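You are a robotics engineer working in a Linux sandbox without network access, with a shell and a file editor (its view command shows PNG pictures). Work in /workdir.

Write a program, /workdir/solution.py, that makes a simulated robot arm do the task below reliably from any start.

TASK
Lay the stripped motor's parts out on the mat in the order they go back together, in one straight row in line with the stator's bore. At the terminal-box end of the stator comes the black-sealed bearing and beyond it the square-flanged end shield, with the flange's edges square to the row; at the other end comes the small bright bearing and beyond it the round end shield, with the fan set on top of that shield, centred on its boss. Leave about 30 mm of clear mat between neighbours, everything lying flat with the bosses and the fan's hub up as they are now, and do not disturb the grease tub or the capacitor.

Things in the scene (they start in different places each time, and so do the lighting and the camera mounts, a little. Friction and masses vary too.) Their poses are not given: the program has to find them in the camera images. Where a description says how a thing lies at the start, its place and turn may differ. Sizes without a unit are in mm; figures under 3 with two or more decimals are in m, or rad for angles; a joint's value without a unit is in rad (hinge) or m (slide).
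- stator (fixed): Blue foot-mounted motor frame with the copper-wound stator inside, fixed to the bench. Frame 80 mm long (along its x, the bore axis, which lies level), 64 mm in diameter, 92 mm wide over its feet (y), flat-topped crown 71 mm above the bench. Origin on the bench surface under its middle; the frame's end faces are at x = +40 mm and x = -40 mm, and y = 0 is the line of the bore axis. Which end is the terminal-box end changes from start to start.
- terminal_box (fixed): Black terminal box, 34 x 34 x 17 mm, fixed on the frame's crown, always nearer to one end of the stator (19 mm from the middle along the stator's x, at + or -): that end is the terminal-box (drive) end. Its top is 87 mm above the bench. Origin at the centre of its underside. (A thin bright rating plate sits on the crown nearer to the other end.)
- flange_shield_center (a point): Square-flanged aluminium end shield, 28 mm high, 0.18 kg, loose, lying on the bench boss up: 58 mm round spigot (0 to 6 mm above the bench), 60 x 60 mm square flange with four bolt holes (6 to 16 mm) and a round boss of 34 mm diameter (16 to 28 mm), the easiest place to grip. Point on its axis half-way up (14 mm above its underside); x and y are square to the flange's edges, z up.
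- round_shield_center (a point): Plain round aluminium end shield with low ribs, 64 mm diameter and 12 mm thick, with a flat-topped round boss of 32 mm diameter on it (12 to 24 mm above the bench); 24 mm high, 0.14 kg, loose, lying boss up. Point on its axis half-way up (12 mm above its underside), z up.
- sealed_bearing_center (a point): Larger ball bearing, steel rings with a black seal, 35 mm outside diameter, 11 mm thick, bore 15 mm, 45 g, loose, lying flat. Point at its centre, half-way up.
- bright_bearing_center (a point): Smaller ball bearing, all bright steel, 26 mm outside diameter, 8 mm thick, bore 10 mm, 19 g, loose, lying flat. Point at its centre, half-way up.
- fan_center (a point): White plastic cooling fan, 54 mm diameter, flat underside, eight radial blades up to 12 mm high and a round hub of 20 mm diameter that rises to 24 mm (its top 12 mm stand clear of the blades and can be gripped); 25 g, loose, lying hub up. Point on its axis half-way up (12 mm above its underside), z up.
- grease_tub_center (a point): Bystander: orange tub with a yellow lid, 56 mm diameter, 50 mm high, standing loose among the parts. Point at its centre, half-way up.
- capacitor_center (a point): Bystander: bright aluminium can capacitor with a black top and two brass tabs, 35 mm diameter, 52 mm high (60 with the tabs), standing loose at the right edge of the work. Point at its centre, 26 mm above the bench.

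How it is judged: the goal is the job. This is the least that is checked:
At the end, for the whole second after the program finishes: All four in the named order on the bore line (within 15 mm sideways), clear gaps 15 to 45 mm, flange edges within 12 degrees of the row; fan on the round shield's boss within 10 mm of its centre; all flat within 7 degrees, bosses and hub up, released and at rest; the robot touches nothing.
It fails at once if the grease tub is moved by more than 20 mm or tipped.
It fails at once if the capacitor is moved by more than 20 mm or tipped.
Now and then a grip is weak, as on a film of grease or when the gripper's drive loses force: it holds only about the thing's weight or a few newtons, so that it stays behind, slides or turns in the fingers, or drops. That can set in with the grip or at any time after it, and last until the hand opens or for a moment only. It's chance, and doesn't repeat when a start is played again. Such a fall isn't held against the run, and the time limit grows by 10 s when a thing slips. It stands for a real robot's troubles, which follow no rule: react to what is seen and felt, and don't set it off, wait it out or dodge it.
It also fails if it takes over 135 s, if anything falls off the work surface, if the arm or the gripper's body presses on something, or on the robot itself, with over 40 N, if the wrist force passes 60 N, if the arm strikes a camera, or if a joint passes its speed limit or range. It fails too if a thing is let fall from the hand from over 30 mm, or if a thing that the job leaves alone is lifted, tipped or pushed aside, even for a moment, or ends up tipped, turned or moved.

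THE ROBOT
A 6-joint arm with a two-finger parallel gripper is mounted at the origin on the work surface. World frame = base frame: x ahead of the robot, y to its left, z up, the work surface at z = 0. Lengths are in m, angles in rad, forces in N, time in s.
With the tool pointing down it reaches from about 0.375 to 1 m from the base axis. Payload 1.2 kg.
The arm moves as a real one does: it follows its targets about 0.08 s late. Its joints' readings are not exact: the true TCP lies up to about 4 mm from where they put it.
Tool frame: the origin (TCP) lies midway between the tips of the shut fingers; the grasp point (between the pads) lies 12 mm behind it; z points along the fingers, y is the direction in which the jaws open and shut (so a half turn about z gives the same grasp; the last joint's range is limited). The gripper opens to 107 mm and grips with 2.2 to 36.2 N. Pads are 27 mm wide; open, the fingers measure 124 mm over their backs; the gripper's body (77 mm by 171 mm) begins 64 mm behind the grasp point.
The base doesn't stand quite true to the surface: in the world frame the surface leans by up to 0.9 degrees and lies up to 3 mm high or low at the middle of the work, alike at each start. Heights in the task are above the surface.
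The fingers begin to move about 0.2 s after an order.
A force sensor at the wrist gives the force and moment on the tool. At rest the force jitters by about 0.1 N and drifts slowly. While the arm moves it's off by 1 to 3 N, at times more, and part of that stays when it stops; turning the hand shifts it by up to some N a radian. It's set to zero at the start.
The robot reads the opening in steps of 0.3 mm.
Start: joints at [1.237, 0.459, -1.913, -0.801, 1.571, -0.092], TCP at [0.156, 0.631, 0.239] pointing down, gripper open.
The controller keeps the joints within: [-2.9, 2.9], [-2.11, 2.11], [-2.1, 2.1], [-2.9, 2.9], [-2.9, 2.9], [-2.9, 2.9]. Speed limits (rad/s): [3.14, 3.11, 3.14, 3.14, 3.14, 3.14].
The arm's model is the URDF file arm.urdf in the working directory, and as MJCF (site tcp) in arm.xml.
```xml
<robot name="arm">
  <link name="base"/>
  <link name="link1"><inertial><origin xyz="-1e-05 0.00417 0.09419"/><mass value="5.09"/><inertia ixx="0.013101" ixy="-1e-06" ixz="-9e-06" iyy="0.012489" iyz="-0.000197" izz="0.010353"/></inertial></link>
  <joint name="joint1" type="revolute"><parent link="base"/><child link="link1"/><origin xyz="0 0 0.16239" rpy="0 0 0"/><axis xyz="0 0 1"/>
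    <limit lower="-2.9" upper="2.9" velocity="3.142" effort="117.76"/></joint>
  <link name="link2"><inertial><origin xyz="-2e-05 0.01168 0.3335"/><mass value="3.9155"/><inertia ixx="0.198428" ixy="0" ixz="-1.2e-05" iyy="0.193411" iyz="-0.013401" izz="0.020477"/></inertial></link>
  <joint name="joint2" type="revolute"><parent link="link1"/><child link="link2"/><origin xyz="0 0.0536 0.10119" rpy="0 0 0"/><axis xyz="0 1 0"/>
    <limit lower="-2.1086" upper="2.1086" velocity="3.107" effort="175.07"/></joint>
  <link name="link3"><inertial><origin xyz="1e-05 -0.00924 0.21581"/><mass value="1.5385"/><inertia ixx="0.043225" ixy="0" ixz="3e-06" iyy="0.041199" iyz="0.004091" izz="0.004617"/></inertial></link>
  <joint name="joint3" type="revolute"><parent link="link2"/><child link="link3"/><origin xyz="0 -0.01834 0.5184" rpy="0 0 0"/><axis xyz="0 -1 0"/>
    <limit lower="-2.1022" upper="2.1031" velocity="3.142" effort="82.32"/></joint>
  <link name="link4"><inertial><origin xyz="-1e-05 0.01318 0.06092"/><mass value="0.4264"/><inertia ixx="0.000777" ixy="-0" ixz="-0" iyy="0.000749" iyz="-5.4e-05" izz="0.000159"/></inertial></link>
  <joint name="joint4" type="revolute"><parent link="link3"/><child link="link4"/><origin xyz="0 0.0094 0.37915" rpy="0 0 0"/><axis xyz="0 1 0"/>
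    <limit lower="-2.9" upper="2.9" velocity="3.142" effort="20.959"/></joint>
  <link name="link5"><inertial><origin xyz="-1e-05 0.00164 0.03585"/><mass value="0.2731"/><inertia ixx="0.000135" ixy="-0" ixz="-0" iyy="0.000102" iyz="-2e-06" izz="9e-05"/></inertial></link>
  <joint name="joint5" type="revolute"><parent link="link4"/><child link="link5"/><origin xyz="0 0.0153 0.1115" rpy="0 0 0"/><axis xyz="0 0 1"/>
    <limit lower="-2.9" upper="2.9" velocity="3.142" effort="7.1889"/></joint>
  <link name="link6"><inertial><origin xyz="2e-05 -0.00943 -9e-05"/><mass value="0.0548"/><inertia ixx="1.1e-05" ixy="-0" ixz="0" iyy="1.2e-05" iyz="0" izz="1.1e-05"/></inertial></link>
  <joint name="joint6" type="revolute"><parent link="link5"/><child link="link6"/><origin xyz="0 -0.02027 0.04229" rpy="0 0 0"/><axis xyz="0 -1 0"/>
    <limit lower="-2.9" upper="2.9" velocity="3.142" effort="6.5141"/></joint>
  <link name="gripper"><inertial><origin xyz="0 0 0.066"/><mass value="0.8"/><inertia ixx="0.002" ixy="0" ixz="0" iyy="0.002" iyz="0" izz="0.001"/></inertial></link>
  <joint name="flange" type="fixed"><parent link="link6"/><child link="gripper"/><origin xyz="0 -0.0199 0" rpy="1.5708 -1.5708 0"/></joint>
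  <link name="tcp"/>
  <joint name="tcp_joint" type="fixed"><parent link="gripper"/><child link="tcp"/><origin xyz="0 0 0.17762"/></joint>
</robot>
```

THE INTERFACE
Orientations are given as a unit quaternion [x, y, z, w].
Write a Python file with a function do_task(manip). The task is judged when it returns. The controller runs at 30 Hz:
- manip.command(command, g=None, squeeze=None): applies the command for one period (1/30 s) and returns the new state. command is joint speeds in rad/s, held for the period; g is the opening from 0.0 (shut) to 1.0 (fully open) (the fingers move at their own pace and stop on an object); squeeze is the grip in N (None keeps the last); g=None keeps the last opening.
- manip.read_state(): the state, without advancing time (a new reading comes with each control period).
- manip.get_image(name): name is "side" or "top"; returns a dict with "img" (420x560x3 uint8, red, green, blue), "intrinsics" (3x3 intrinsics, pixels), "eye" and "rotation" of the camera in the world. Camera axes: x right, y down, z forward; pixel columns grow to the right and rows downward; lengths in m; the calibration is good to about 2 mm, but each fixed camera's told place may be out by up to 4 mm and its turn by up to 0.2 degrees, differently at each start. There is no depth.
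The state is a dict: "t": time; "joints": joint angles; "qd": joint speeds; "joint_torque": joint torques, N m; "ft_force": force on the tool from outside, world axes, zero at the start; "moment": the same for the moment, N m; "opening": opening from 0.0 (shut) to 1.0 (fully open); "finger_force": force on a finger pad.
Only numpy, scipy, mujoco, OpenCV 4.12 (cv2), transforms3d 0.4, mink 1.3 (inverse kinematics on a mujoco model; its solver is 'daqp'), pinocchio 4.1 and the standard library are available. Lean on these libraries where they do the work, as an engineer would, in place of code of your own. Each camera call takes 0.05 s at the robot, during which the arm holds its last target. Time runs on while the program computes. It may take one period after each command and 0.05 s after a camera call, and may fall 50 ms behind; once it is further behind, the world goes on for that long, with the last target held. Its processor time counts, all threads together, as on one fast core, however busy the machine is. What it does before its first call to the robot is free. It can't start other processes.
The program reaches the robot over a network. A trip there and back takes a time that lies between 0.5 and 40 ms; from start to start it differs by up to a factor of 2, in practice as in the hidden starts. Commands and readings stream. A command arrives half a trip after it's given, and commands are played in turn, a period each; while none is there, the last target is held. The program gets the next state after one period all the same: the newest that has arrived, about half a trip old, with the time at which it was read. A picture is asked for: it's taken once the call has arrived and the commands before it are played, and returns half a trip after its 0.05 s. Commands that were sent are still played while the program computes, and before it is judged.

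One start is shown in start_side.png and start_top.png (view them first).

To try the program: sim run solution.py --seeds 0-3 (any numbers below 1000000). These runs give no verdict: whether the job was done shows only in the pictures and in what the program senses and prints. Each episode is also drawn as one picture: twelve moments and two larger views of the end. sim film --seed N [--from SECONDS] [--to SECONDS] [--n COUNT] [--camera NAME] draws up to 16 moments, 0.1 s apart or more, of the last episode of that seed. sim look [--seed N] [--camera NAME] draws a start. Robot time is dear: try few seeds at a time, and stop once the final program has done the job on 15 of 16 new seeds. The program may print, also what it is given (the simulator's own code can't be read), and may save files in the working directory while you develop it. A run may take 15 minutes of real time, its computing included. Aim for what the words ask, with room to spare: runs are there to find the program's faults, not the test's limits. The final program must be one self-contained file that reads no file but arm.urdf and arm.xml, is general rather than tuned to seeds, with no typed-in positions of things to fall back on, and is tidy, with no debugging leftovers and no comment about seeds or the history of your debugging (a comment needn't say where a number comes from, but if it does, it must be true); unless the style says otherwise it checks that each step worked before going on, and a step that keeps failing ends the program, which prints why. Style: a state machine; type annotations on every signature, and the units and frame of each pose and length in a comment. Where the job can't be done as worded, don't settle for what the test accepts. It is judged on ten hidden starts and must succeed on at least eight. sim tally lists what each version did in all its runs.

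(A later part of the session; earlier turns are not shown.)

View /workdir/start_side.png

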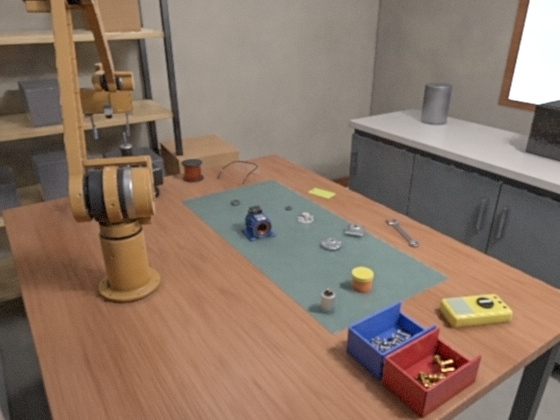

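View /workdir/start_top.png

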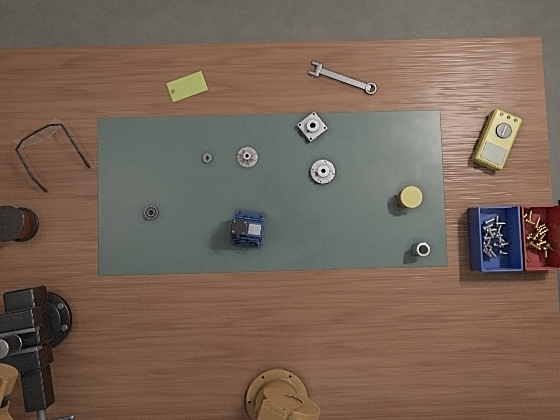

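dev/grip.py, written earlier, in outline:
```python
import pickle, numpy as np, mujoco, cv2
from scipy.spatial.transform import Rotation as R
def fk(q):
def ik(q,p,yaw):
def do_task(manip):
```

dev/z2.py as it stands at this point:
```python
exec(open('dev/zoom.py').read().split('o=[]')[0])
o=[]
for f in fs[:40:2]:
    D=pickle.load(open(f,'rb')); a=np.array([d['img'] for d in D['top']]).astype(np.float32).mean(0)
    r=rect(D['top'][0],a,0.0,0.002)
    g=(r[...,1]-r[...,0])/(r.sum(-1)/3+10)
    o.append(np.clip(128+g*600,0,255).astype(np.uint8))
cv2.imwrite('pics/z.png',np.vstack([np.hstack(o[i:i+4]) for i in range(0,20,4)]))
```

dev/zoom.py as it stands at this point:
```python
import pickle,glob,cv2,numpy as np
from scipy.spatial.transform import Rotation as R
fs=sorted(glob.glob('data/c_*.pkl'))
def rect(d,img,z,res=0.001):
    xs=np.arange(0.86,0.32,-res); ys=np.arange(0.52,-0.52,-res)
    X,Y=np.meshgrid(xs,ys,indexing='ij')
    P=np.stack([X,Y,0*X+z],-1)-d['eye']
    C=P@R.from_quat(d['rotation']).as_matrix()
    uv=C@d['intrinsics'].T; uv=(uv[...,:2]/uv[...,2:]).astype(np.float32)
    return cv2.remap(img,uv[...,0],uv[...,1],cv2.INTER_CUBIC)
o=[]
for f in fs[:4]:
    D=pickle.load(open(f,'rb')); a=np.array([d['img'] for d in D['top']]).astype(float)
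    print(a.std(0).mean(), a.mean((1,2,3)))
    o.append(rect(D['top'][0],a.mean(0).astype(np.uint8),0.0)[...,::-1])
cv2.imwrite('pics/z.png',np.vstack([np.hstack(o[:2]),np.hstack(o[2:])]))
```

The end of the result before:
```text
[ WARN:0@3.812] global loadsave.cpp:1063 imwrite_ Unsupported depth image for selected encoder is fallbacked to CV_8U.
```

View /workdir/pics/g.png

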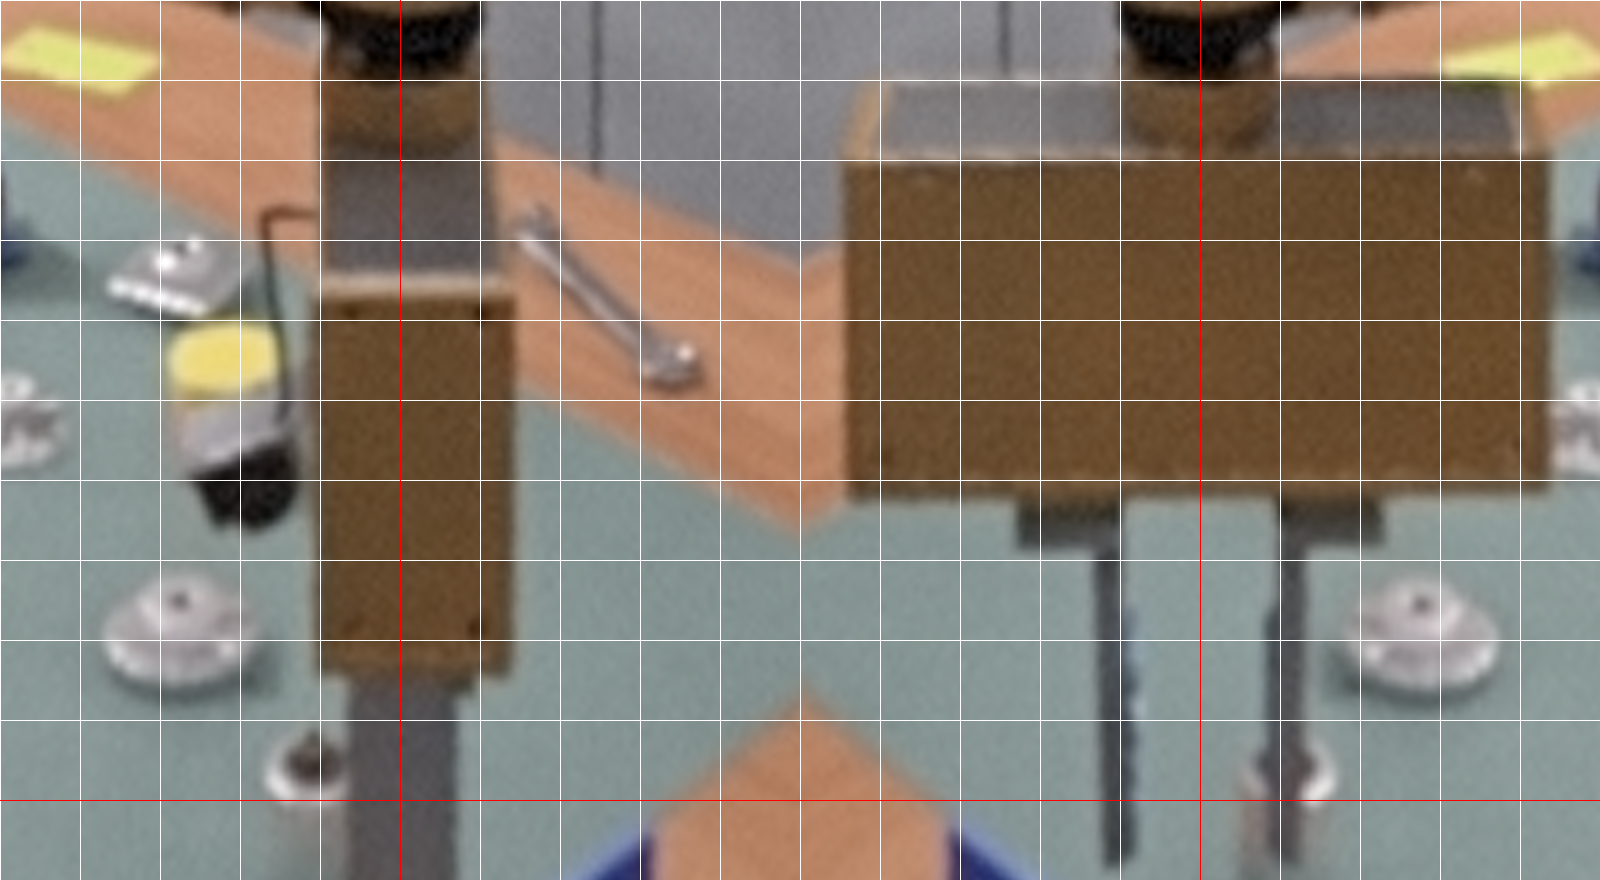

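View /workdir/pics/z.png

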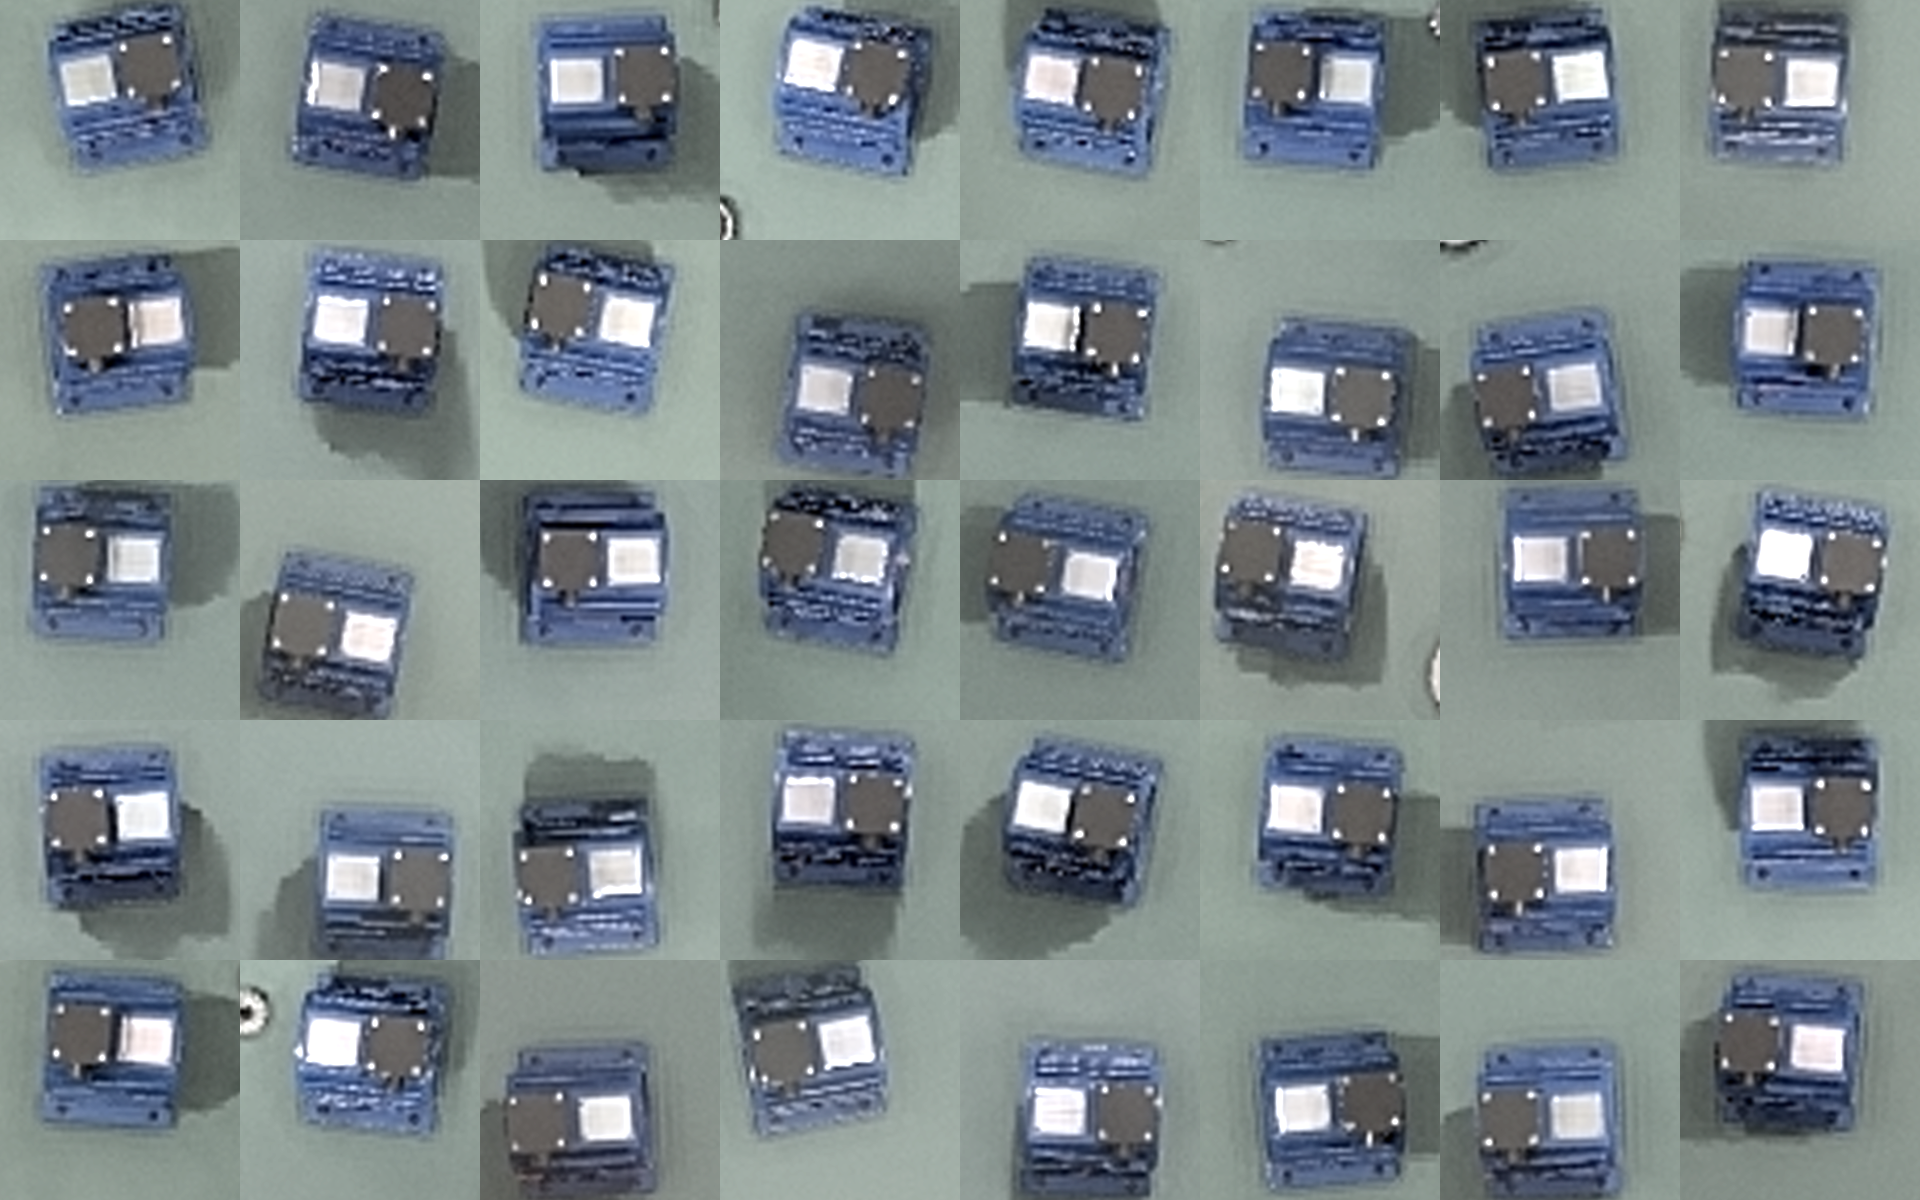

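```bash
cd /workdir; cat > dev/z4.py <<'E'
exec(open('dev/zoom.py').read().split('o=[]')[0])
o=[]
for f in fs:
    D=pickle.load(open(f,'rb')); a=np.array([d['img'] for d in D['top']]).astype(np.float32).mean(0)
    r=rect(D['top'][0],a,0.01,0.001)
    L=r.mean(-1); bg=cv2.medianBlur(L.clip(0,255).astype(np.uint8),101).astype(np.float32)
    e=cv2.GaussianBlur(np.abs(L-cv2.GaussianBlur(L,(0,0),3))/bg,(0,0),4)
    m=(e>.045).astype(np.uint8); m[:95]=0; m[:,:25]=0; m[:,-25:]=0
    n,l,s,c=cv2.connectedComponentsWithStats(m)
    for i in range(1,n):
        if 300<s[i,4]<7000 and max(s[i,2:4])<110: o.append((s[i,4],cv2.getRectSubPix(r.clip(0,255).astype(np.uint8),(96,96),tuple(c[i]))[...,::-1]))
o.sort(key=lambda x:x[0]); o=[x[1] for x in o]; print(len(o)); o+=[o[0]*0]*(-len(o)%20)
cv2.imwrite('pics/z.png',np.vstack([np.hstack(o[i:i+20]) for i in range(0,len(o),20)]))
E
python dev/z4.py
```

View /workdir/pics/z.png

```text
437
```

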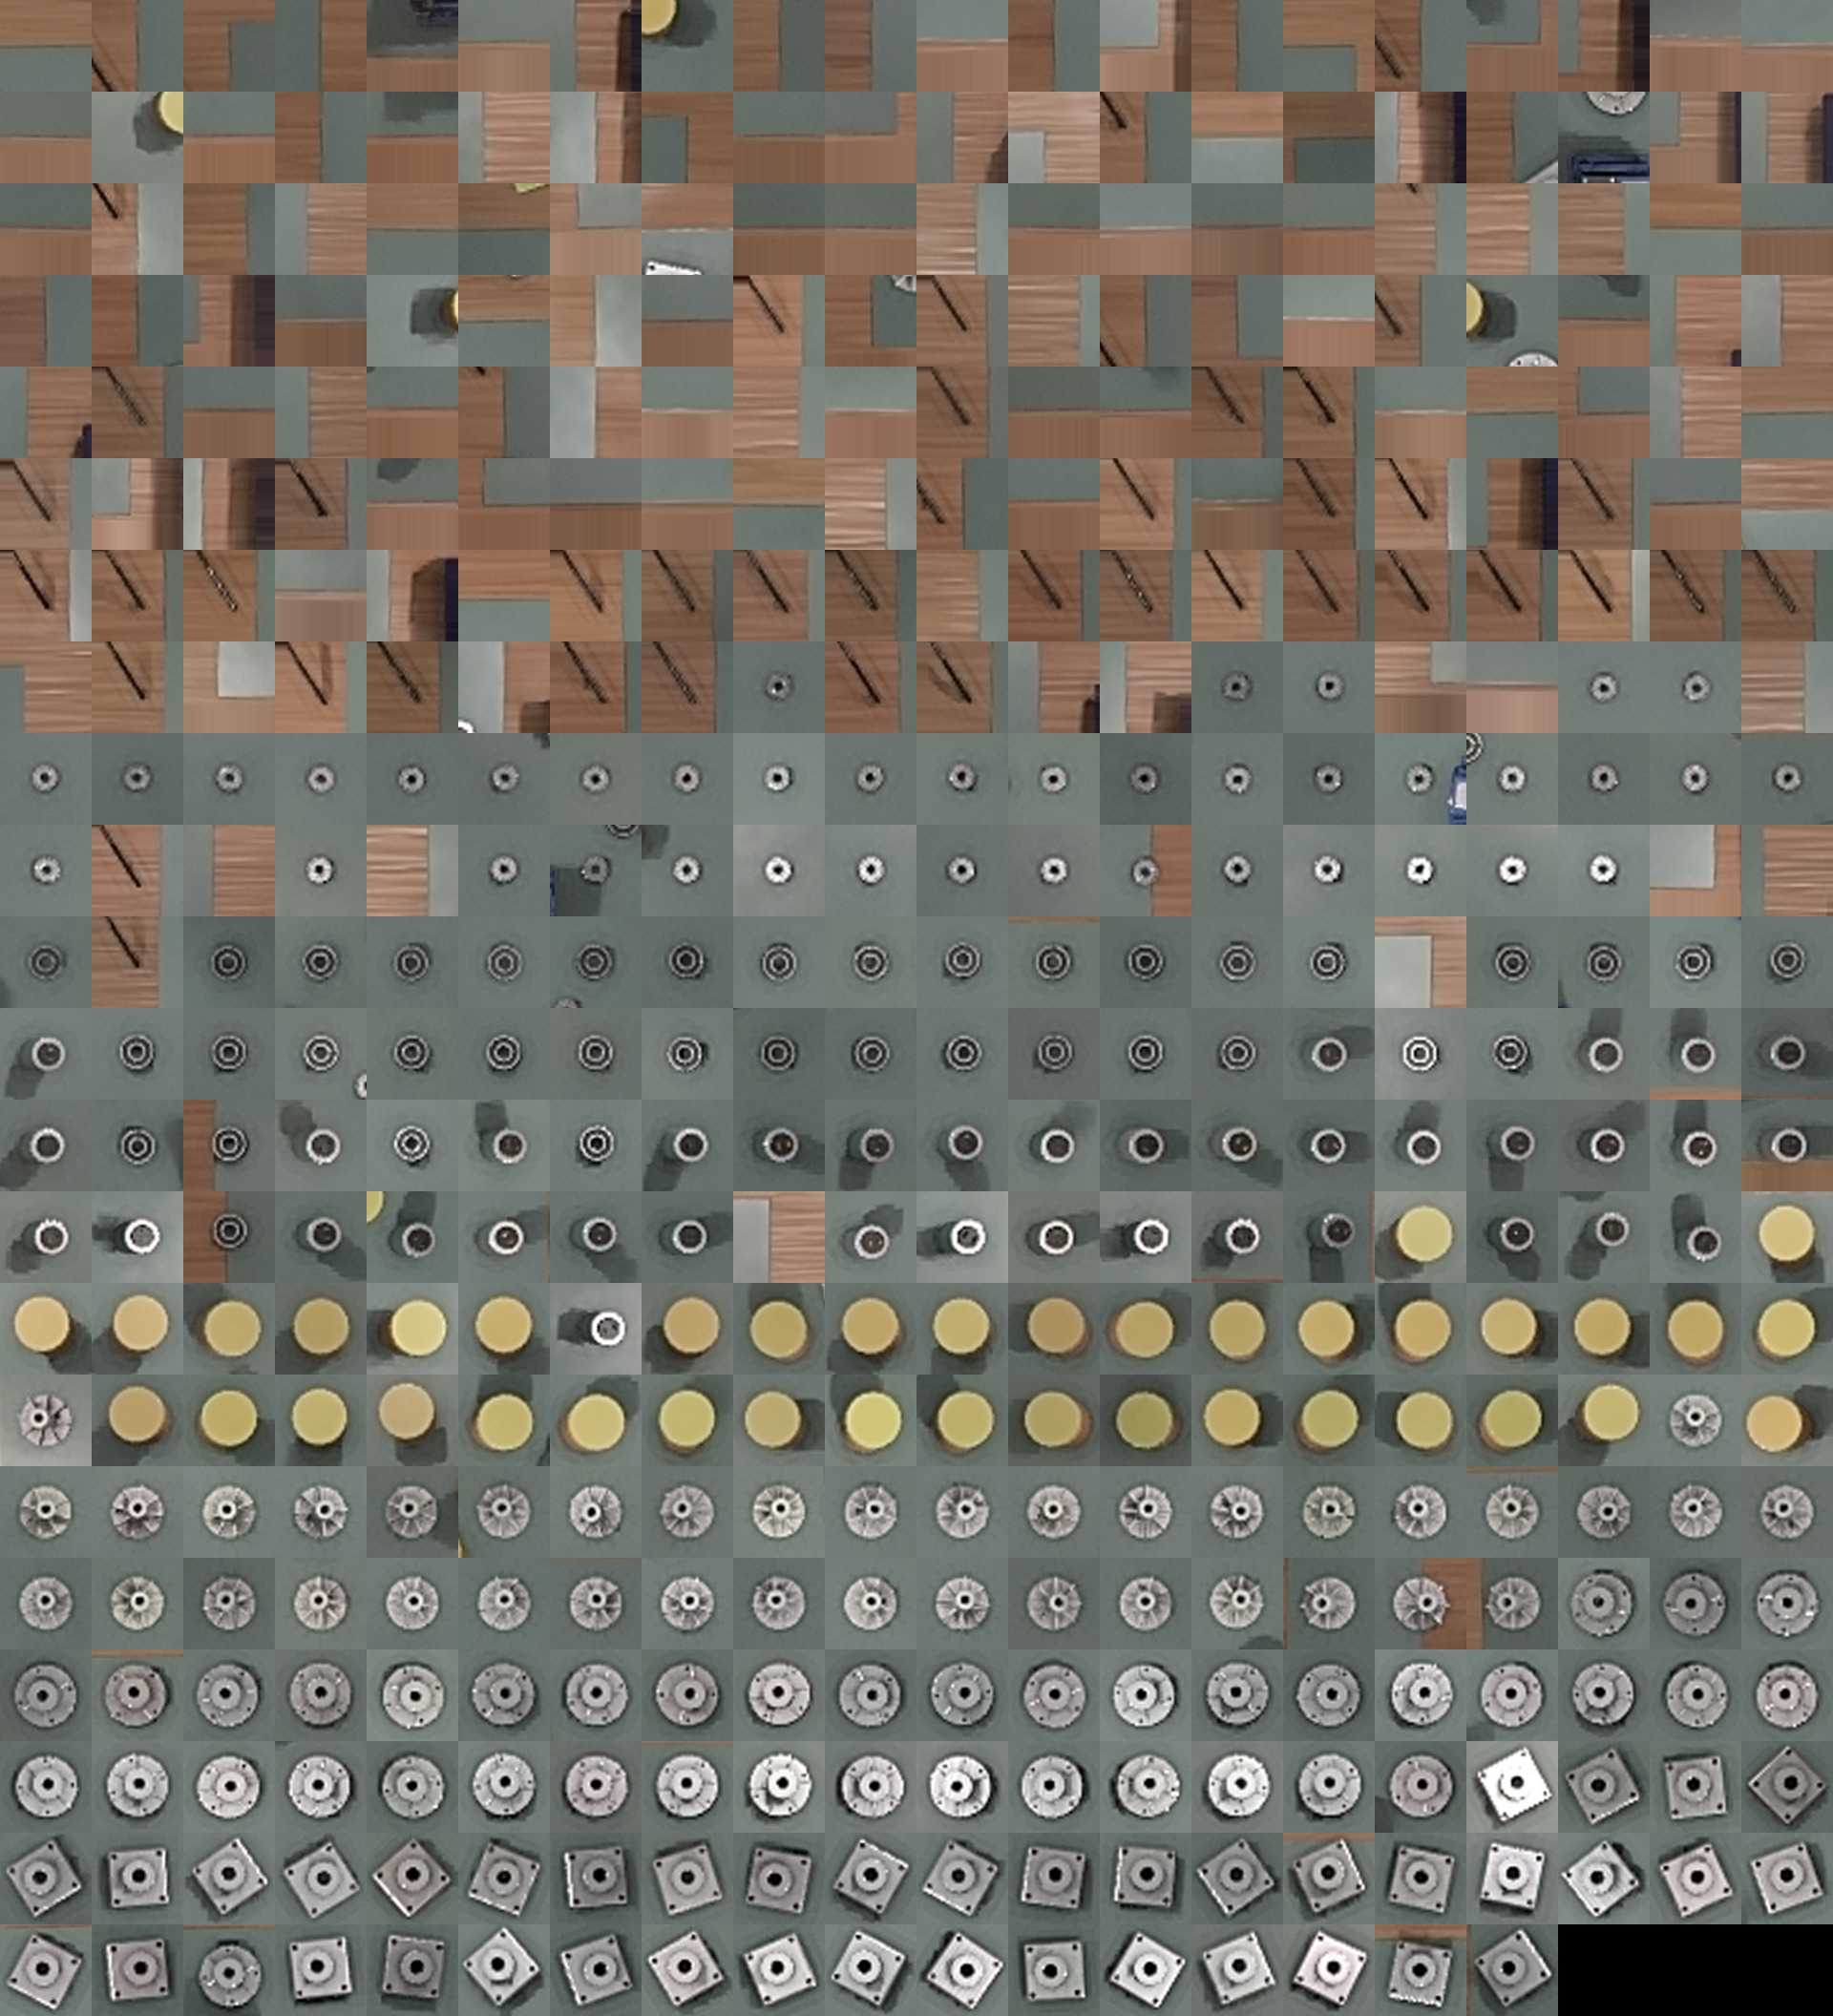

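```bash
cd /workdir; cat > dev/reach.py <<'E'
import sys; sys.path.insert(0,'dev')
from grip import *
np.set_printoptions(precision=3,suppress=True)
for name,q0 in (('out',[0,.9,-1.7,-1,1.571,0]),('in',[0,.9,-1.7,2.1,-1.571,0])):
  for z in (0,.13):
    for r in (.35,.375,.42,.5,.6,.63,.66,.69,.72,.74):
        q=ik(np.array(q0,float),np.array([r,0,z]),0. if name=='out' else np.pi); print(name,z,r,q,np.linalg.norm(fk(q)[0]-[r,0,z]).round(4))
E
python dev/reach.py
cat > dev/per.py <<'E'
from __future__ import annotations
import math
from dataclasses import dataclass, replace
import cv2
import numpy as np
from scipy.spatial.transform import Rotation
Array = np.ndarray
class TaskError(Exception): pass
#BEGIN
def rot2(angle: float) -> Array:
    """Plane rotation matrix for an angle in rad."""
    c, s = math.cos(angle), math.sin(angle)
    return np.array([[c, -s], [s, c]])


def heading(angle: float) -> Array:
    """Plane unit vector at an angle in rad from x."""
    return np.array([math.cos(angle), math.sin(angle)])


def wrap(angle: float, period: float = 2 * math.pi) -> float:
    """The angle (rad) brought within half a period of zero."""
    return (angle + period / 2) % period - period / 2


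@dataclass(frozen=True)
class Pose:
    """Where a thing is, in the seen frame."""
    xy: Array          # m
    yaw: float = 0.0   # rad about z
    base: float = 0.0  # m, height of its underside above the surface


# An edge model has one row per sample, in the thing's own frame:
# x, y, z (m), outward normal x, y, then weights for the step from outside to inside in
# brightness, greyness, blueness and yellowness, and last the sample's share of the score.
Contrast = tuple[float, float, float, float]
BRIGHTER: Contrast = (3.0, 0.0, 0.0, 0.0)
DARKER: Contrast = (-1.5, 0.0, 0.0, 0.0)
METAL: Contrast = (2.0, 10.0, 0.0, 0.0)
BLUER: Contrast = (0.0, 0.0, 3.0, 0.0)
LESS_BLUE: Contrast = (0.0, 0.0, -3.0, 0.0)
YELLOWER: Contrast = (1.0, 0.0, 0.0, 2.0)


def edge_rows(xy: Array, z: float, normal: Array, contrast: Contrast, share: float) -> Array:
    """Edge-model rows for points xy at height z (m, the thing's frame)."""
    n = len(xy)
    return np.column_stack([xy, np.full(n, z), normal, np.tile(contrast, (n, 1)), np.full(n, share / n)])


def ring(radius: float, z: float, contrast: Contrast, share: float) -> Array:
    """A circular edge about the thing's axis (m, its frame)."""
    angle = np.linspace(0, 2 * math.pi, max(12, round(radius * 1500)), endpoint=False)
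    normal = np.column_stack([np.cos(angle), np.sin(angle)])
    return edge_rows(radius * normal, z, normal, contrast, share)


def side(facing: float, offset: float, span: tuple[float, float], z: float,
         contrast: Contrast, share: float) -> Array:
    """A straight edge that faces outward at `facing` (rad), `offset` from the origin (m, the thing's frame)."""
    along = np.linspace(*span, max(4, round((span[1] - span[0]) / 0.003)))
    xy = np.column_stack([np.full_like(along, offset), along]) @ rot2(facing).T
    return edge_rows(xy, z, np.tile(heading(facing), (len(xy), 1)), contrast, share)


def box(x: float, half_x: float, half_y: float, z: float, contrast: Contrast, share: float) -> Array:
    """A level rectangular edge centred at (x, 0) (m, the thing's frame)."""
    halves = [(half_x, half_y), (half_y, half_x)] * 2
    rows = np.vstack([side(i * math.pi / 2, out, (0.003 - along, along - 0.003), z, contrast, share / 4)
                      for i, (out, along) in enumerate(halves)])
    rows[:, 0] += x
    return rows


EDGES: dict[str, Array] = {
    "flange": np.vstack([box(0.0, 0.030, 0.030, 0.016, METAL, 0.75), ring(0.0065, 0.028, DARKER, 0.25)]),
    "round": np.vstack([ring(0.032, 0.012, METAL, 0.75), ring(0.0055, 0.024, DARKER, 0.25)]),
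    "fan": np.vstack([ring(0.027, 0.003, METAL, 0.6), ring(0.010, 0.024, BRIGHTER, 0.1),
                      ring(0.004, 0.024, DARKER, 0.3)]),
    "capacitor": np.vstack([ring(0.0175, 0.052, BRIGHTER, 0.4), ring(0.0128, 0.052, DARKER, 0.6)]),
    "sealed": np.vstack([ring(0.0178, 0.011, BRIGHTER, 0.2), ring(0.0143, 0.011, DARKER, 0.25),
                         ring(0.0108, 0.011, BRIGHTER, 0.3), ring(0.0070, 0.011, DARKER, 0.25)]),
    "bright": np.vstack([ring(0.013, 0.008, METAL, 0.6), ring(0.005, 0.008, DARKER, 0.4)]),
    "tub": ring(0.028, 0.050, YELLOWER, 1.0),
    "stator": np.vstack([box(0.019, 0.017, 0.017, 0.087, LESS_BLUE, 0.25),
                         box(-0.019, 0.015, 0.013, 0.072, BRIGHTER, 0.25),
                         side(math.pi / 2, 0.046, (-0.034, 0.034), 0.004, BLUER, 0.25),
                         side(-math.pi / 2, 0.046, (-0.034, 0.034), 0.004, BLUER, 0.25)]),
}


class View:
    """One picture of the top camera, with the means to measure things in it."""

    STEP = 0.0017  # m, how far to each side of an edge the picture is read

    def __init__(self, shots: list[dict], plane: Array) -> None:
        """`plane` holds (c, a, b) of the surface z = c + a x + b y (m, world frame)."""
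        self.plane = plane
        self.eye = np.asarray(shots[0]["eye"], float)  # m, world frame
        self.matrix = np.asarray(shots[0]["intrinsics"]) @ Rotation.from_quat(shots[0]["rotation"]).as_matrix().T
        image = np.mean([shot["img"] for shot in shots], axis=0, dtype=np.float32)
        red, green, blue = cv2.split(image)
        level = (red + green + blue) / 3 + 10
        greenness = (green - red) / level
        self.mat = self._find_mat(greenness)  # m, corners in the seen frame
        grey = np.median(greenness[self.mask(0.0)]) - 0.14
        self.features = cv2.merge([np.log(level), -np.minimum(np.abs(greenness - grey), 0.2).astype(np.float32),
                                   (blue - red) / level, (np.minimum(red, green) - blue) / level])

    def project(self, xy: Array, height: Array | float) -> Array:
        """Pixels of points at xy (m, seen frame) and a height above the surface (m)."""
        z = height + self.plane[0] + xy @ self.plane[1:]
        ray = (np.concatenate([xy, z[..., None]], axis=-1) - self.eye) @ self.matrix.T
        return ray[..., :2] / ray[..., 2:]

    def locate(self, pixels: Array, height: float) -> Array:
        """Where (m, seen frame) the pixels' rays are at a height above the surface (m)."""
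        ray = np.column_stack([pixels, np.ones(len(pixels))]) @ np.linalg.inv(self.matrix).T
        normal = np.append(-self.plane[1:], 1.0)
        reach = (height + self.plane[0] - self.eye @ normal) / (ray @ normal)
        return self.eye[:2] + reach[:, None] * ray[:, :2]

    def _find_mat(self, greenness: Array) -> Array:
        """Corners (m, seen frame) of the largest patch that is not wood-red, near the picture's middle."""
        self.shape = greenness.shape
        patch = (cv2.GaussianBlur(greenness, (0, 0), 1.0) > -0.06).astype(np.uint8)
        patch = cv2.morphologyEx(patch, cv2.MORPH_OPEN, np.ones((9, 9), np.uint8))
        contours = cv2.findContours(patch, cv2.RETR_EXTERNAL, cv2.CHAIN_APPROX_SIMPLE)[0]
        inner = [c for c in contours if c.min() > 0 and np.all(c.max(axis=(0, 1)) < np.array(self.shape[::-1]) - 1)]
        if not inner:
            raise TaskError("the mat is not in the picture")
        outline = self.locate(max(inner, key=cv2.contourArea)[:, 0].astype(float), 0.0)
        return cv2.boxPoints(cv2.minAreaRect((outline * 1000).astype(np.float32))).astype(float) / 1000

    def mask(self, border: float) -> Array:
        """The pixels of the mat and of a border (m) about it."""
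        corners = self.mat + border * np.sign(self.mat - self.mat.mean(axis=0))
        mask = np.zeros(self.shape, np.uint8)
        cv2.fillConvexPoly(mask, np.round(self.project(corners, 0.0)).astype(np.int32), 1)
        return mask > 0

    def sample(self, xy: Array, height: Array | float) -> Array:
        """The features at a 2-D array of points (m, seen frame; height above the surface)."""
        return cv2.remap(self.features, self.project(xy, height).astype(np.float32), None,
                         cv2.INTER_CUBIC, borderMode=cv2.BORDER_REPLICATE)

    def score(self, edges: Array, poses: Array, base: float = 0.0) -> Array:
        """How well (at most 1) the edges fit at each pose: rows of x, y (m), yaw (rad), seen frame."""
        cos, sin = np.cos(poses[:, 2:]), np.sin(poses[:, 2:])
        features = []
        for step in (-self.STEP, self.STEP):
            x, y = (edges[:, :2] + step * edges[:, 3:5]).T
            xy = np.stack([poses[:, :1] + cos * x - sin * y, poses[:, 1:2] + sin * x + cos * y], axis=-1)
            features.append(self.sample(xy, edges[:, 2] + base))
        return np.tanh(np.einsum("pek,ek->pe", features[0] - features[1], edges[:, 5:9])) @ edges[:, 9]

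    def refine(self, edges: Array, start: Array, turn: float, base: float = 0.0,
               shift: float = 0.002) -> tuple[Array, float]:
        """Pattern search from a pose (seen frame) with first steps `shift` (m) and `turn` (rad)."""
        unit = (-1.0, 0.0, 1.0)
        pattern = np.array([(i * shift, j * shift, k * turn)
                            for i in unit for j in unit for k in (unit if turn else (0.0,))])
        best, fit = start, -1.0
        for scale in (1.0, 1.0, 0.5, 0.5, 0.25, 0.25, 0.12):
            poses = best + scale * pattern
            scores = self.score(edges, poses, base)
            best, fit = poses[scores.argmax()], float(scores.max())
        return best, fit

    def peaks(self, response: Array, count: int) -> Array:
        """Pixels of the strongest local maxima of a response on and just off the mat."""
        is_peak = (response == cv2.dilate(response, np.ones((5, 5), np.uint8))) & self.mask(0.04)
        rows, cols = np.nonzero(is_peak)
        strongest = np.argsort(-response[rows, cols])[:count]
        return np.column_stack([cols, rows])[strongest].astype(float)

    def spots(self, feature: int, sigma: float, sign: float, count: int) -> Array:
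        """Pixels of round spots (sigma in pixels) in which a feature is high (sign +1) or low (-1)."""
        channel = np.ascontiguousarray(self.features[..., feature])
        return self.peaks(sign * (cv2.GaussianBlur(channel, (0, 0), sigma)
                                  - cv2.GaussianBlur(channel, (0, 0), 2 * sigma)), count)

    def best_fit(self, name: str, places: Array, yaws: Array, base: float = 0.0) -> tuple[Pose, float]:
        """The best fit of a thing from trial places (m) and yaws (rad), seen frame."""
        poses = np.array([(*xy, yaw) for xy in places for yaw in yaws])
        turn = float(yaws[1] - yaws[0]) / 3 if len(yaws) > 1 else 0.0
        starts = poses[np.argsort(-self.score(EDGES[name], poses, base))[:3]]
        best, fit = max((self.refine(EDGES[name], start, turn, base) for start in starts), key=lambda r: r[1])
        return Pose(best[:2], float(best[2]), base), fit

    def fin_direction(self, stator: Pose) -> float:
        """The yaw (rad, seen frame) along which the stator's fins and long edges are straightest."""
        grid = np.stack(np.meshgrid(np.arange(-0.030, 0.0301, 0.001), np.arange(-0.056, 0.0561, 0.0005)), axis=-1)
        yaws = stator.yaw + np.radians(np.arange(-4.0, 4.01, 0.25))
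        sharpness = []
        for yaw in yaws:
            profile = self.sample(stator.xy + grid @ rot2(yaw).T, 0.035)[..., 0].mean(axis=1)
            sharpness.append(np.sum(np.diff(profile) ** 2))
        return float(yaws[np.argmax(sharpness)])
#END
E
cat > dev/tp.py <<'E'
import sys,glob,pickle,time; sys.path.insert(0,'dev')
from per import *
np.set_printoptions(precision=3,suppress=True,linewidth=200)
H=dict(flange=.028,round=.024,fan=.024,capacitor=.052,sealed=.011,bright=.008)
res=[]
for f in sorted(glob.glob('data/c_*.pkl')):
    D=pickle.load(open(f,'rb')); t=time.process_time(); v=View(D['top'],np.zeros(3)); out={}
    c=v.locate(v.spots(2,12,1,1),.03)[0]
    g=np.arange(-.009,.0091,.003); out['stator']=v.best_fit('stator',np.array([c+(i,j) for i in g for j in g]),np.radians(np.arange(0,360,8)))
    fy=v.fin_direction(out['stator'][0])
    out['tub']=v.best_fit('tub',v.locate(v.spots(3,6,1,4),.05),np.zeros(1))
    holes=np.vstack([v.spots(0,1.3,-1,70),v.spots(0,3,-1,20)]); sec={}
    for n in H:
        pl=v.locate(holes,H[n]); yw=np.radians(np.arange(0,90,9)) if n=='flange' else np.zeros(1)
        for k,(p,_) in out.items():
            if k!='fan' or 1: pl=pl[np.linalg.norm(pl-p.xy,axis=1)>dict(stator=.05,tub=.03,flange=.04,round=.035,fan=.03,capacitor=.02,sealed=.02)[k]]
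        out[n]=v.best_fit(n,pl,yw)
        sec[n]=v.best_fit(n,pl[np.linalg.norm(pl-out[n][0].xy,axis=1)>.015],yw)[1]
    print(' '.join('%s %.2f/%.2f'%(k[:3],s,sec.get(k,0)) for k,(p,s) in out.items()),'yaw %.1f d %.1f'%(np.degrees(fy),np.degrees(fy-out['stator'][0].yaw)),'r',np.array([np.linalg.norm(out[k][0].xy) for k in H if k!='capacitor']),out['stator'][0].xy,v.mat.min(0),v.mat.max(0),'%.2f'%(time.process_time()-t))
    res.append((f,out))
pickle.dump(res,open('data/res.pkl','wb'))
E
python dev/tp.py
```

```text
out 0 0.35 [-0.172  1.168 -2.828 -2.425  1.571 -0.172] 0.0
out 0 0.375 [-0.161  1.069 -2.752 -2.25   1.571 -0.161] 0.0
out 0 0.42 [-0.143  0.962 -2.625 -2.017  1.571 -0.143] 0.0
out 0 0.5 [-0.12   0.884 -2.412 -1.725  1.571 -0.12 ] 0.0
out 0 0.6 [-0.1    0.879 -2.146 -1.454  1.571 -0.1  ] 0.0
out 0 0.63 [-0.095  0.889 -2.065 -1.383  1.571 -0.095] 0.0
out 0 0.66 [-0.091  0.903 -1.981 -1.314  1.571 -0.091] 0.0
out 0 0.69 [-0.087  0.921 -1.896 -1.247  1.571 -0.087] 0.0
out 0 0.72 [-0.083  0.942 -1.809 -1.18   1.571 -0.083] 0.0
out 0 0.74 [-0.081  0.958 -1.749 -1.136  1.571 -0.081] 0.0
out 0.13 0.35 [-0.172  0.478 -2.789 -1.696  1.571 -0.172] 0.0
out 0.13 0.375 [-0.161  0.467 -2.719 -1.615  1.571 -0.161] 0.0
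out 0.13 0.42 [-0.143  0.469 -2.6   -1.498  1.571 -0.143] 0.0
out 0.13 0.5 [-0.12   0.509 -2.393 -1.332  1.571 -0.12 ] 0.0
out 0.13 0.6 [-0.1    0.591 -2.131 -1.151  1.571 -0.1  ] 0.0
out 0.13 0.63 [-0.095  0.62  -2.05  -1.099  1.571 -0.095] 0.0
out 0.13 0.66 [-0.091  0.65  -1.968 -1.047  1.571 -0.091] 0.0
out 0.13 0.69 [-0.087  0.683 -1.883 -0.995  1.571 -0.087] 0.0
out 0.13 0.72 [-0.083  0.717 -1.796 -0.942  1.571 -0.083] 0.0
out 0.13 0.74 [-0.081  0.741 -1.736 -0.906  1.571 -0.081] 0.0
in 0 0.35 [-0.172  0.901 -1.995  1.817 -1.571 -0.172] 0.0
in 0 0.375 [-0.161  0.915 -1.924  1.874 -1.571 -0.161] 0.0
in 0 0.42 [-0.143  0.947 -1.792  1.974 -1.571 -0.143] 0.0
in 0 0.5 [-0.12   1.021 -1.539  2.152 -1.571 -0.12 ] 0.0
in 0 0.6 [-0.1    1.149 -1.17   2.393 -1.571 -0.1  ] 0.0
in 0 0.63 [-0.095  1.199 -1.039  2.475 -1.571 -0.095] 0.0
in 0 0.66 [-0.091  1.256 -0.89   2.566 -1.571 -0.091] 0.0
in 0 0.69 [-0.087  1.326 -0.714  2.673 -1.571 -0.087] 0.0
in 0 0.72 [-0.083  1.421 -0.48   2.811 -1.571 -0.083] 0.0
in 0 0.74 [-0.081  1.532 -0.214  2.966 -1.571 -0.081] 0.0
in 0.13 0.35 [-0.172  0.645 -1.981  2.086 -1.571 -0.172] 0.0
in 0.13 0.375 [-0.161  0.672 -1.91   2.13  -1.571 -0.161] 0.0
in 0.13 0.42 [-0.143  0.724 -1.779  2.21  -1.571 -0.143] 0.0
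in 0.13 0.5 [-0.12   0.826 -1.527  2.36  -1.571 -0.12 ] 0.0
in 0.13 0.6 [-0.1    0.982 -1.156  2.574 -1.571 -0.1  ] 0.0
in 0.13 0.63 [-0.095  1.038 -1.024  2.65  -1.571 -0.095] 0.0
in 0.13 0.66 [-0.091  1.103 -0.874  2.736 -1.571 -0.091] 0.0
in 0.13 0.69 [-0.087  1.18  -0.694  2.838 -1.571 -0.087] 0.0
in 0.13 0.72 [-0.083  1.284 -0.451  2.977 -1.571 -0.083] 0.0
in 0.13 0.74 [-0.081  1.416 -0.143  3.153 -1.571 -0.081] 0.0
sta 0.11/0.00 tub 0.54/0.00 fla 0.96/0.53 rou 0.90/0.32 fan 0.92/0.34 cap 0.91/0.73 sea 0.89/0.30 bri 0.89/0.28 yaw 270.2 d -1.5 r [0.605 0.711 0.589 0.643 0.653] [0.698 0.402] [ 0.329 -0.452] [0.746 0.465] 0.28
sta 0.14/0.00 tub 0.54/0.00 fla 0.95/0.58 rou 0.98/0.22 fan 0.91/0.35 cap 0.92/0.75 sea 0.90/0.22 bri 0.93/0.40 yaw 89.3 d -2.0 r [0.693 0.548 0.607 0.653 0.61 ] [ 0.709 -0.398] [ 0.337 -0.46 ] [0.755 0.46 ] 0.17
sta 0.26/0.00 tub 0.48/0.00 fla 0.94/0.56 rou 0.95/0.22 fan 0.90/0.34 cap 0.89/0.85 sea 0.93/0.23 bri 0.88/0.33 yaw 271.8 d -0.2 r [0.649 0.582 0.598 0.565 0.7  ] [ 0.54  -0.081] [ 0.332 -0.463] [0.752 0.457] 0.18
sta 0.13/0.00 tub 0.52/0.00 fla 0.97/0.59 rou 0.98/0.23 fan 0.95/0.37 cap 0.92/0.79 sea 0.91/0.29 bri 0.92/0.40 yaw 90.0 d 0.0 r [0.689 0.562 0.549 0.56  0.665] [ 0.705 -0.398] [ 0.335 -0.459] [0.753 0.461] 0.18
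sta 0.12/0.00 tub 0.50/0.00 fla 0.96/0.58 rou 0.98/0.29 fan 0.92/0.34 cap 0.89/0.80 sea 0.90/0.20 bri 0.88/0.35 yaw 270.4 d -0.2 r [0.666 0.647 0.648 0.554 0.504] [0.376 0.395] [ 0.328 -0.461] [0.747 0.457] 0.18
sta 0.13/0.00 tub 0.53/0.00 fla 0.96/0.53 rou 0.98/0.28 fan 0.93/0.29 cap 0.93/0.72 sea 0.84/0.26 bri 0.83/0.39 yaw 89.7 d 0.0 r [0.628 0.52  0.688 0.637 0.581] [ 0.7   -0.398] [ 0.329 -0.46 ] [0.749 0.46 ] 0.17
sta 0.12/0.00 tub 0.53/0.00 fla 0.98/0.57 rou 0.98/0.23 fan 0.93/0.35 cap 0.94/0.85 sea 0.95/0.25 bri 0.91/0.50 yaw 268.7 d 1.7 r [0.541 0.601 0.561 0.52  0.676] [0.703 0.395] [ 0.331 -0.461] [0.751 0.458] 0.17
sta 0.14/0.00 tub 0.51/0.00 fla 0.95/0.55 rou 0.94/0.21 fan 0.92/0.33 cap 0.88/0.75 sea 0.89/0.20 bri 0.86/0.28 yaw 270.7 d 0.0 r [0.65  0.599 0.688 0.682 0.612] [0.699 0.393] [ 0.329 -0.463] [0.749 0.457] 0.17
sta 0.13/0.00 tub 0.48/0.00 fla 0.95/0.56 rou 0.94/0.28 fan 0.92/0.42 cap 0.94/0.84 sea 0.90/0.22 bri 0.87/0.45 yaw 89.5 d 0.5 r [0.708 0.721 0.634 0.709 0.515] [ 0.706 -0.398] [ 0.337 -0.458] [0.754 0.46 ] 0.18
sta 0.13/0.00 tub 0.50/0.00 fla 0.97/0.57 rou 0.97/0.22 fan 0.94/0.37 cap 0.90/0.79 sea 0.91/0.24 bri 0.86/0.31 yaw 91.1 d -0.2 r [0.691 0.681 0.6   0.52  0.598] [ 0.704 -0.401] [ 0.329 -0.462] [0.75  0.457] 0.17
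sta 0.14/0.00 tub 0.52/0.00 fla 0.94/0.55 rou 0.96/0.26 fan 0.92/0.35 cap 0.86/0.84 sea 0.22/0.21 bri 0.39/0.33 yaw 269.7 d 0.0 r [0.715 0.502 0.623 0.559 0.569] [ 0.699 -0.418] [ 0.326 -0.461] [0.745 0.458] 0.17
sta 0.12/0.00 tub 0.54/0.00 fla 0.94/0.55 rou 0.95/0.29 fan 0.91/0.34 cap 0.93/0.70 sea 0.85/0.24 bri 0.83/0.29 yaw 88.8 d -0.2 r [0.616 0.652 0.617 0.682 0.641] [ 0.701 -0.399] [ 0.331 -0.46 ] [0.75  0.458] 0.17
sta 0.15/0.00 tub 0.49/0.00 fla 0.98/0.59 rou 0.97/0.24 fan 0.93/0.35 cap 0.86/0.85 sea 0.28/0.24 bri 0.47/0.43 yaw 270.4 d -0.2 r [0.645 0.689 0.656 0.701 0.596] [0.703 0.399] [ 0.332 -0.458] [0.751 0.46 ] 0.19
sta 0.13/0.00 tub 0.52/0.00 fla 0.97/0.56 rou 0.98/0.27 fan 0.94/0.34 cap 0.93/0.86 sea 0.95/0.18 bri 0.94/0.42 yaw 89.7 d 0.0 r [0.643 0.625 0.632 0.538 0.593] [ 0.705 -0.399] [ 0.333 -0.46 ] [0.753 0.461] 0.18
sta 0.26/0.00 tub 0.53/0.00 fla 0.95/0.58 rou 0.97/0.22 fan 0.91/0.35 cap 0.84/0.82 sea 0.92/0.14 bri 0.94/0.38 yaw 278.2 d -0.8 r [0.591 0.575 0.581 0.528 0.708] [0.411 0.096] [ 0.328 -0.457] [0.749 0.462] 0.17
sta 0.12/0.00 tub 0.55/0.00 fla 0.98/0.58 rou 0.96/0.26 fan 0.92/0.39 cap 0.78/0.18 sea 0.22/0.21 bri 0.43/0.41 yaw 269.9 d 0.2 r [0.483 0.65  0.582 0.604 0.431] [0.698 0.39 ] [ 0.329 -0.464] [0.749 0.454] 0.17
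sta 0.12/0.00 tub 0.50/0.00 fla 0.96/0.55 rou 0.97/0.24 fan 0.92/0.35 cap 0.90/0.25 sea 0.20/0.18 bri 0.32/0.30 yaw 91.0 d 0.0 r [0.657 0.574 0.704 0.686 0.47 ] [ 0.698 -0.394] [ 0.326 -0.455] [0.745 0.465] 0.18
sta 0.11/0.00 tub 0.48/0.00 fla 0.90/0.59 rou 0.97/0.32 fan 0.90/0.35 cap 0.89/0.77 sea 0.92/0.21 bri 0.91/0.40 yaw 266.1 d -1.3 r [0.683 0.614 0.703 0.665 0.63 ] [0.701 0.399] [ 0.331 -0.458] [0.748 0.461] 0.17
sta 0.13/0.00 tub 0.49/0.00 fla 0.97/0.58 rou 0.97/0.24 fan 0.94/0.36 cap 0.89/0.89 sea 0.26/0.17 bri 0.42/0.35 yaw 270.4 d -0.2 r [0.634 0.623 0.662 0.53  0.571] [0.701 0.396] [ 0.33  -0.465] [0.75  0.456] 0.17
sta 0.11/0.00 tub 0.54/0.00 fla 0.93/0.57 rou 0.98/0.22 fan 0.92/0.35 cap 0.85/0.78 sea 0.88/0.22 bri 0.92/0.37 yaw 270.3 d 1.3 r [0.71  0.705 0.656 0.552 0.669] [0.375 0.415] [ 0.332 -0.458] [0.75 0.46] 0.17
sta 0.13/0.00 tub 0.49/0.00 fla 0.99/0.57 rou 0.98/0.22 fan 0.88/0.36 cap 0.84/0.22 sea 0.21/0.19 bri 0.49/0.28 yaw 270.3 d 0.0 r [0.59  0.685 0.641 0.698 0.54 ] [0.703 0.399] [ 0.333 -0.456] [0.75  0.462] 0.17
sta 0.11/0.00 tub 0.49/0.00 fla 0.93/0.60 rou 0.95/0.29 fan 0.92/0.34 cap 0.91/0.82 sea 0.94/0.21 bri 0.91/0.32 yaw 91.7 d 2.0 r [0.681 0.536 0.522 0.694 0.612] [ 0.706 -0.394] [ 0.335 -0.456] [0.753 0.464] 0.17
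sta 0.14/0.00 tub 0.53/0.00 fla 0.96/0.57 rou 0.98/0.32 fan 0.93/0.34 cap 0.89/0.81 sea 0.91/0.21 bri 0.94/0.30 yaw 92.1 d 0.8 r [0.707 0.565 0.696 0.6   0.567] [ 0.698 -0.391] [ 0.328 -0.453] [0.745 0.464] 0.18
sta 0.11/0.00 tub 0.51/0.00 fla 0.97/0.60 rou 0.98/0.22 fan 0.93/0.35 cap 0.92/0.87 sea 0.95/0.24 bri 0.97/0.35 yaw 271.7 d 1.0 r [0.648 0.711 0.591 0.664 0.716] [0.704 0.393] [ 0.33  -0.463] [0.752 0.457] 0.18
sta 0.11/0.00 tub 0.54/0.00 fla 0.97/0.55 rou 0.97/0.24 fan 0.92/0.49 cap 0.92/0.78 sea 0.94/0.23 bri 0.95/0.48 yaw 89.3 d -3.0 r [0.604 0.6   0.672 0.649 0.67 ] [ 0.702 -0.401] [ 0.33  -0.462] [0.75  0.458] 0.17
sta 0.11/0.00 tub 0.49/0.00 fla 0.93/0.57 rou 0.97/0.26 fan 0.89/0.35 cap 0.86/0.74 sea 0.87/0.24 bri 0.88/0.34 yaw 268.3 d 0.0 r [0.661 0.613 0.646 0.676 0.591] [0.697 0.395] [ 0.328 -0.459] [0.746 0.456] 0.18
sta 0.13/0.00 tub 0.55/0.00 fla 0.96/0.57 rou 0.95/0.29 fan 0.93/0.36 cap 0.90/0.73 sea 0.89/0.23 bri 0.87/0.25 yaw 271.3 d 0.2 r [0.617 0.616 0.683 0.647 0.535] [0.697 0.397] [ 0.326 -0.457] [0.745 0.459] 0.18
sta 0.11/0.00 tub 0.57/0.00 fla 0.93/0.57 rou 0.97/0.30 fan 0.89/0.34 cap 0.85/0.80 sea 0.22/0.21 bri 0.95/0.45 yaw 270.4 d -1.3 r [0.508 0.643 0.699 0.602 0.721] [0.703 0.395] [ 0.333 -0.464] [0.754 0.456] 0.17
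sta 0.14/0.00 tub 0.51/0.00 fla 0.98/0.56 rou 0.98/0.38 fan 0.88/0.44 cap 0.92/0.88 sea 0.96/0.21 bri 0.93/0.37 yaw 270.6 d 0.2 r [0.585 0.682 0.673 0.648 0.656] [0.699 0.4  ] [ 0.329 -0.458] [0.749 0.462] 0.17
sta 0.13/0.00 tub 0.54/0.00 fla 0.98/0.58 rou 0.97/0.22 fan 0.92/0.36 cap 0.93/0.80 sea 0.92/0.27 bri 0.96/0.36 yaw 88.8 d -0.2 r [0.619 0.585 0.492 0.607 0.67 ] [ 0.702 -0.397] [ 0.331 -0.459] [0.75  0.459] 0.17
sta 0.13/0.00 tub 0.49/0.00 fla 0.93/0.57 rou 0.97/0.22 fan 0.91/0.35 cap 0.90/0.82 sea 0.93/0.17 bri 0.90/0.38 yaw 268.3 d -0.8 r [0.601 0.523 0.684 0.596 0.68 ] [0.695 0.394] [ 0.328 -0.459] [0.745 0.455] 0.18
sta 0.18/0.00 tub 0.49/0.00 fla 0.96/0.57 rou 0.96/0.30 fan 0.92/0.35 cap 0.85/0.84 sea 0.92/0.24 bri 0.90/0.31 yaw 180.3 d 4.0 r [0.626 0.618 0.581 0.562 0.645] [0.422 0.017] [ 0.336 -0.46 ] [0.755 0.46 ] 0.17
sta 0.14/0.00 tub 0.54/0.00 fla 0.97/0.62 rou 0.98/0.30 fan 0.73/0.36 cap 0.92/0.87 sea 0.94/0.18 bri 0.93/0.30 yaw 89.0 d 0.0 r [0.654 0.604 0.711 0.555 0.688] [ 0.7   -0.393] [ 0.329 -0.455] [0.748 0.464] 0.17
sta 0.12/0.00 tub 0.51/0.00 fla 0.96/0.59 rou 0.97/0.27 fan 0.94/0.35 cap 0.89/0.85 sea 0.92/0.24 bri 0.89/0.32 yaw 269.7 d -2.0 r [0.711 0.601 0.574 0.639 0.558] [ 0.702 -0.412] [ 0.331 -0.458] [0.749 0.46 ] 0.17
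sta 0.11/0.00 tub 0.52/0.00 fla 0.96/0.56 rou 0.97/0.21 fan 0.90/0.33 cap 0.89/0.77 sea 0.89/0.25 bri 0.84/0.31 yaw 269.8 d -1.5 r [0.67  0.658 0.67  0.583 0.587] [0.698 0.394] [ 0.332 -0.462] [0.748 0.453] 0.17
sta 0.12/0.00 tub 0.50/0.00 fla 0.96/0.55 rou 0.94/0.21 fan 0.89/0.34 cap 0.88/0.65 sea 0.83/0.25 bri 0.84/0.29 yaw 269.1 d -0.2 r [0.637 0.492 0.683 0.673 0.474] [ 0.703 -0.418] [ 0.331 -0.46 ] [0.75 0.46] 0.17
sta 0.12/0.00 tub 0.54/0.00 fla 0.93/0.58 rou 0.97/0.34 fan 0.92/0.33 cap 0.90/0.86 sea 0.95/0.18 bri 0.85/0.39 yaw 89.6 d -1.8 r [0.678 0.608 0.684 0.666 0.656] [0.702 0.419] [ 0.33  -0.468] [0.748 0.457] 0.17
sta 0.12/0.00 tub 0.51/0.00 fla 0.98/0.56 rou 0.98/0.22 fan 0.95/0.34 cap 0.93/0.83 sea 0.91/0.19 bri 0.78/0.41 yaw 90.3 d 1.0 r [0.561 0.62  0.569 0.495 0.6  ] [ 0.704 -0.398] [ 0.332 -0.462] [0.753 0.459] 0.17
sta 0.13/0.00 tub 0.50/0.00 fla 0.92/0.57 rou 0.97/0.22 fan 0.90/0.34 cap 0.86/0.81 sea 0.91/0.19 bri 0.88/0.31 yaw 270.8 d -0.2 r [0.709 0.699 0.606 0.597 0.507] [0.702 0.398] [ 0.334 -0.457] [0.749 0.458] 0.18
sta 0.17/0.00 tub 0.52/0.00 fla 0.97/0.61 rou 0.98/0.22 fan 0.91/0.36 cap 0.92/0.90 sea 0.95/0.23 bri 0.94/0.43 yaw 269.4 d -0.2 r [0.556 0.59  0.713 0.676 0.566] [0.377 0.396] [ 0.332 -0.462] [0.748 0.456] 0.17
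```

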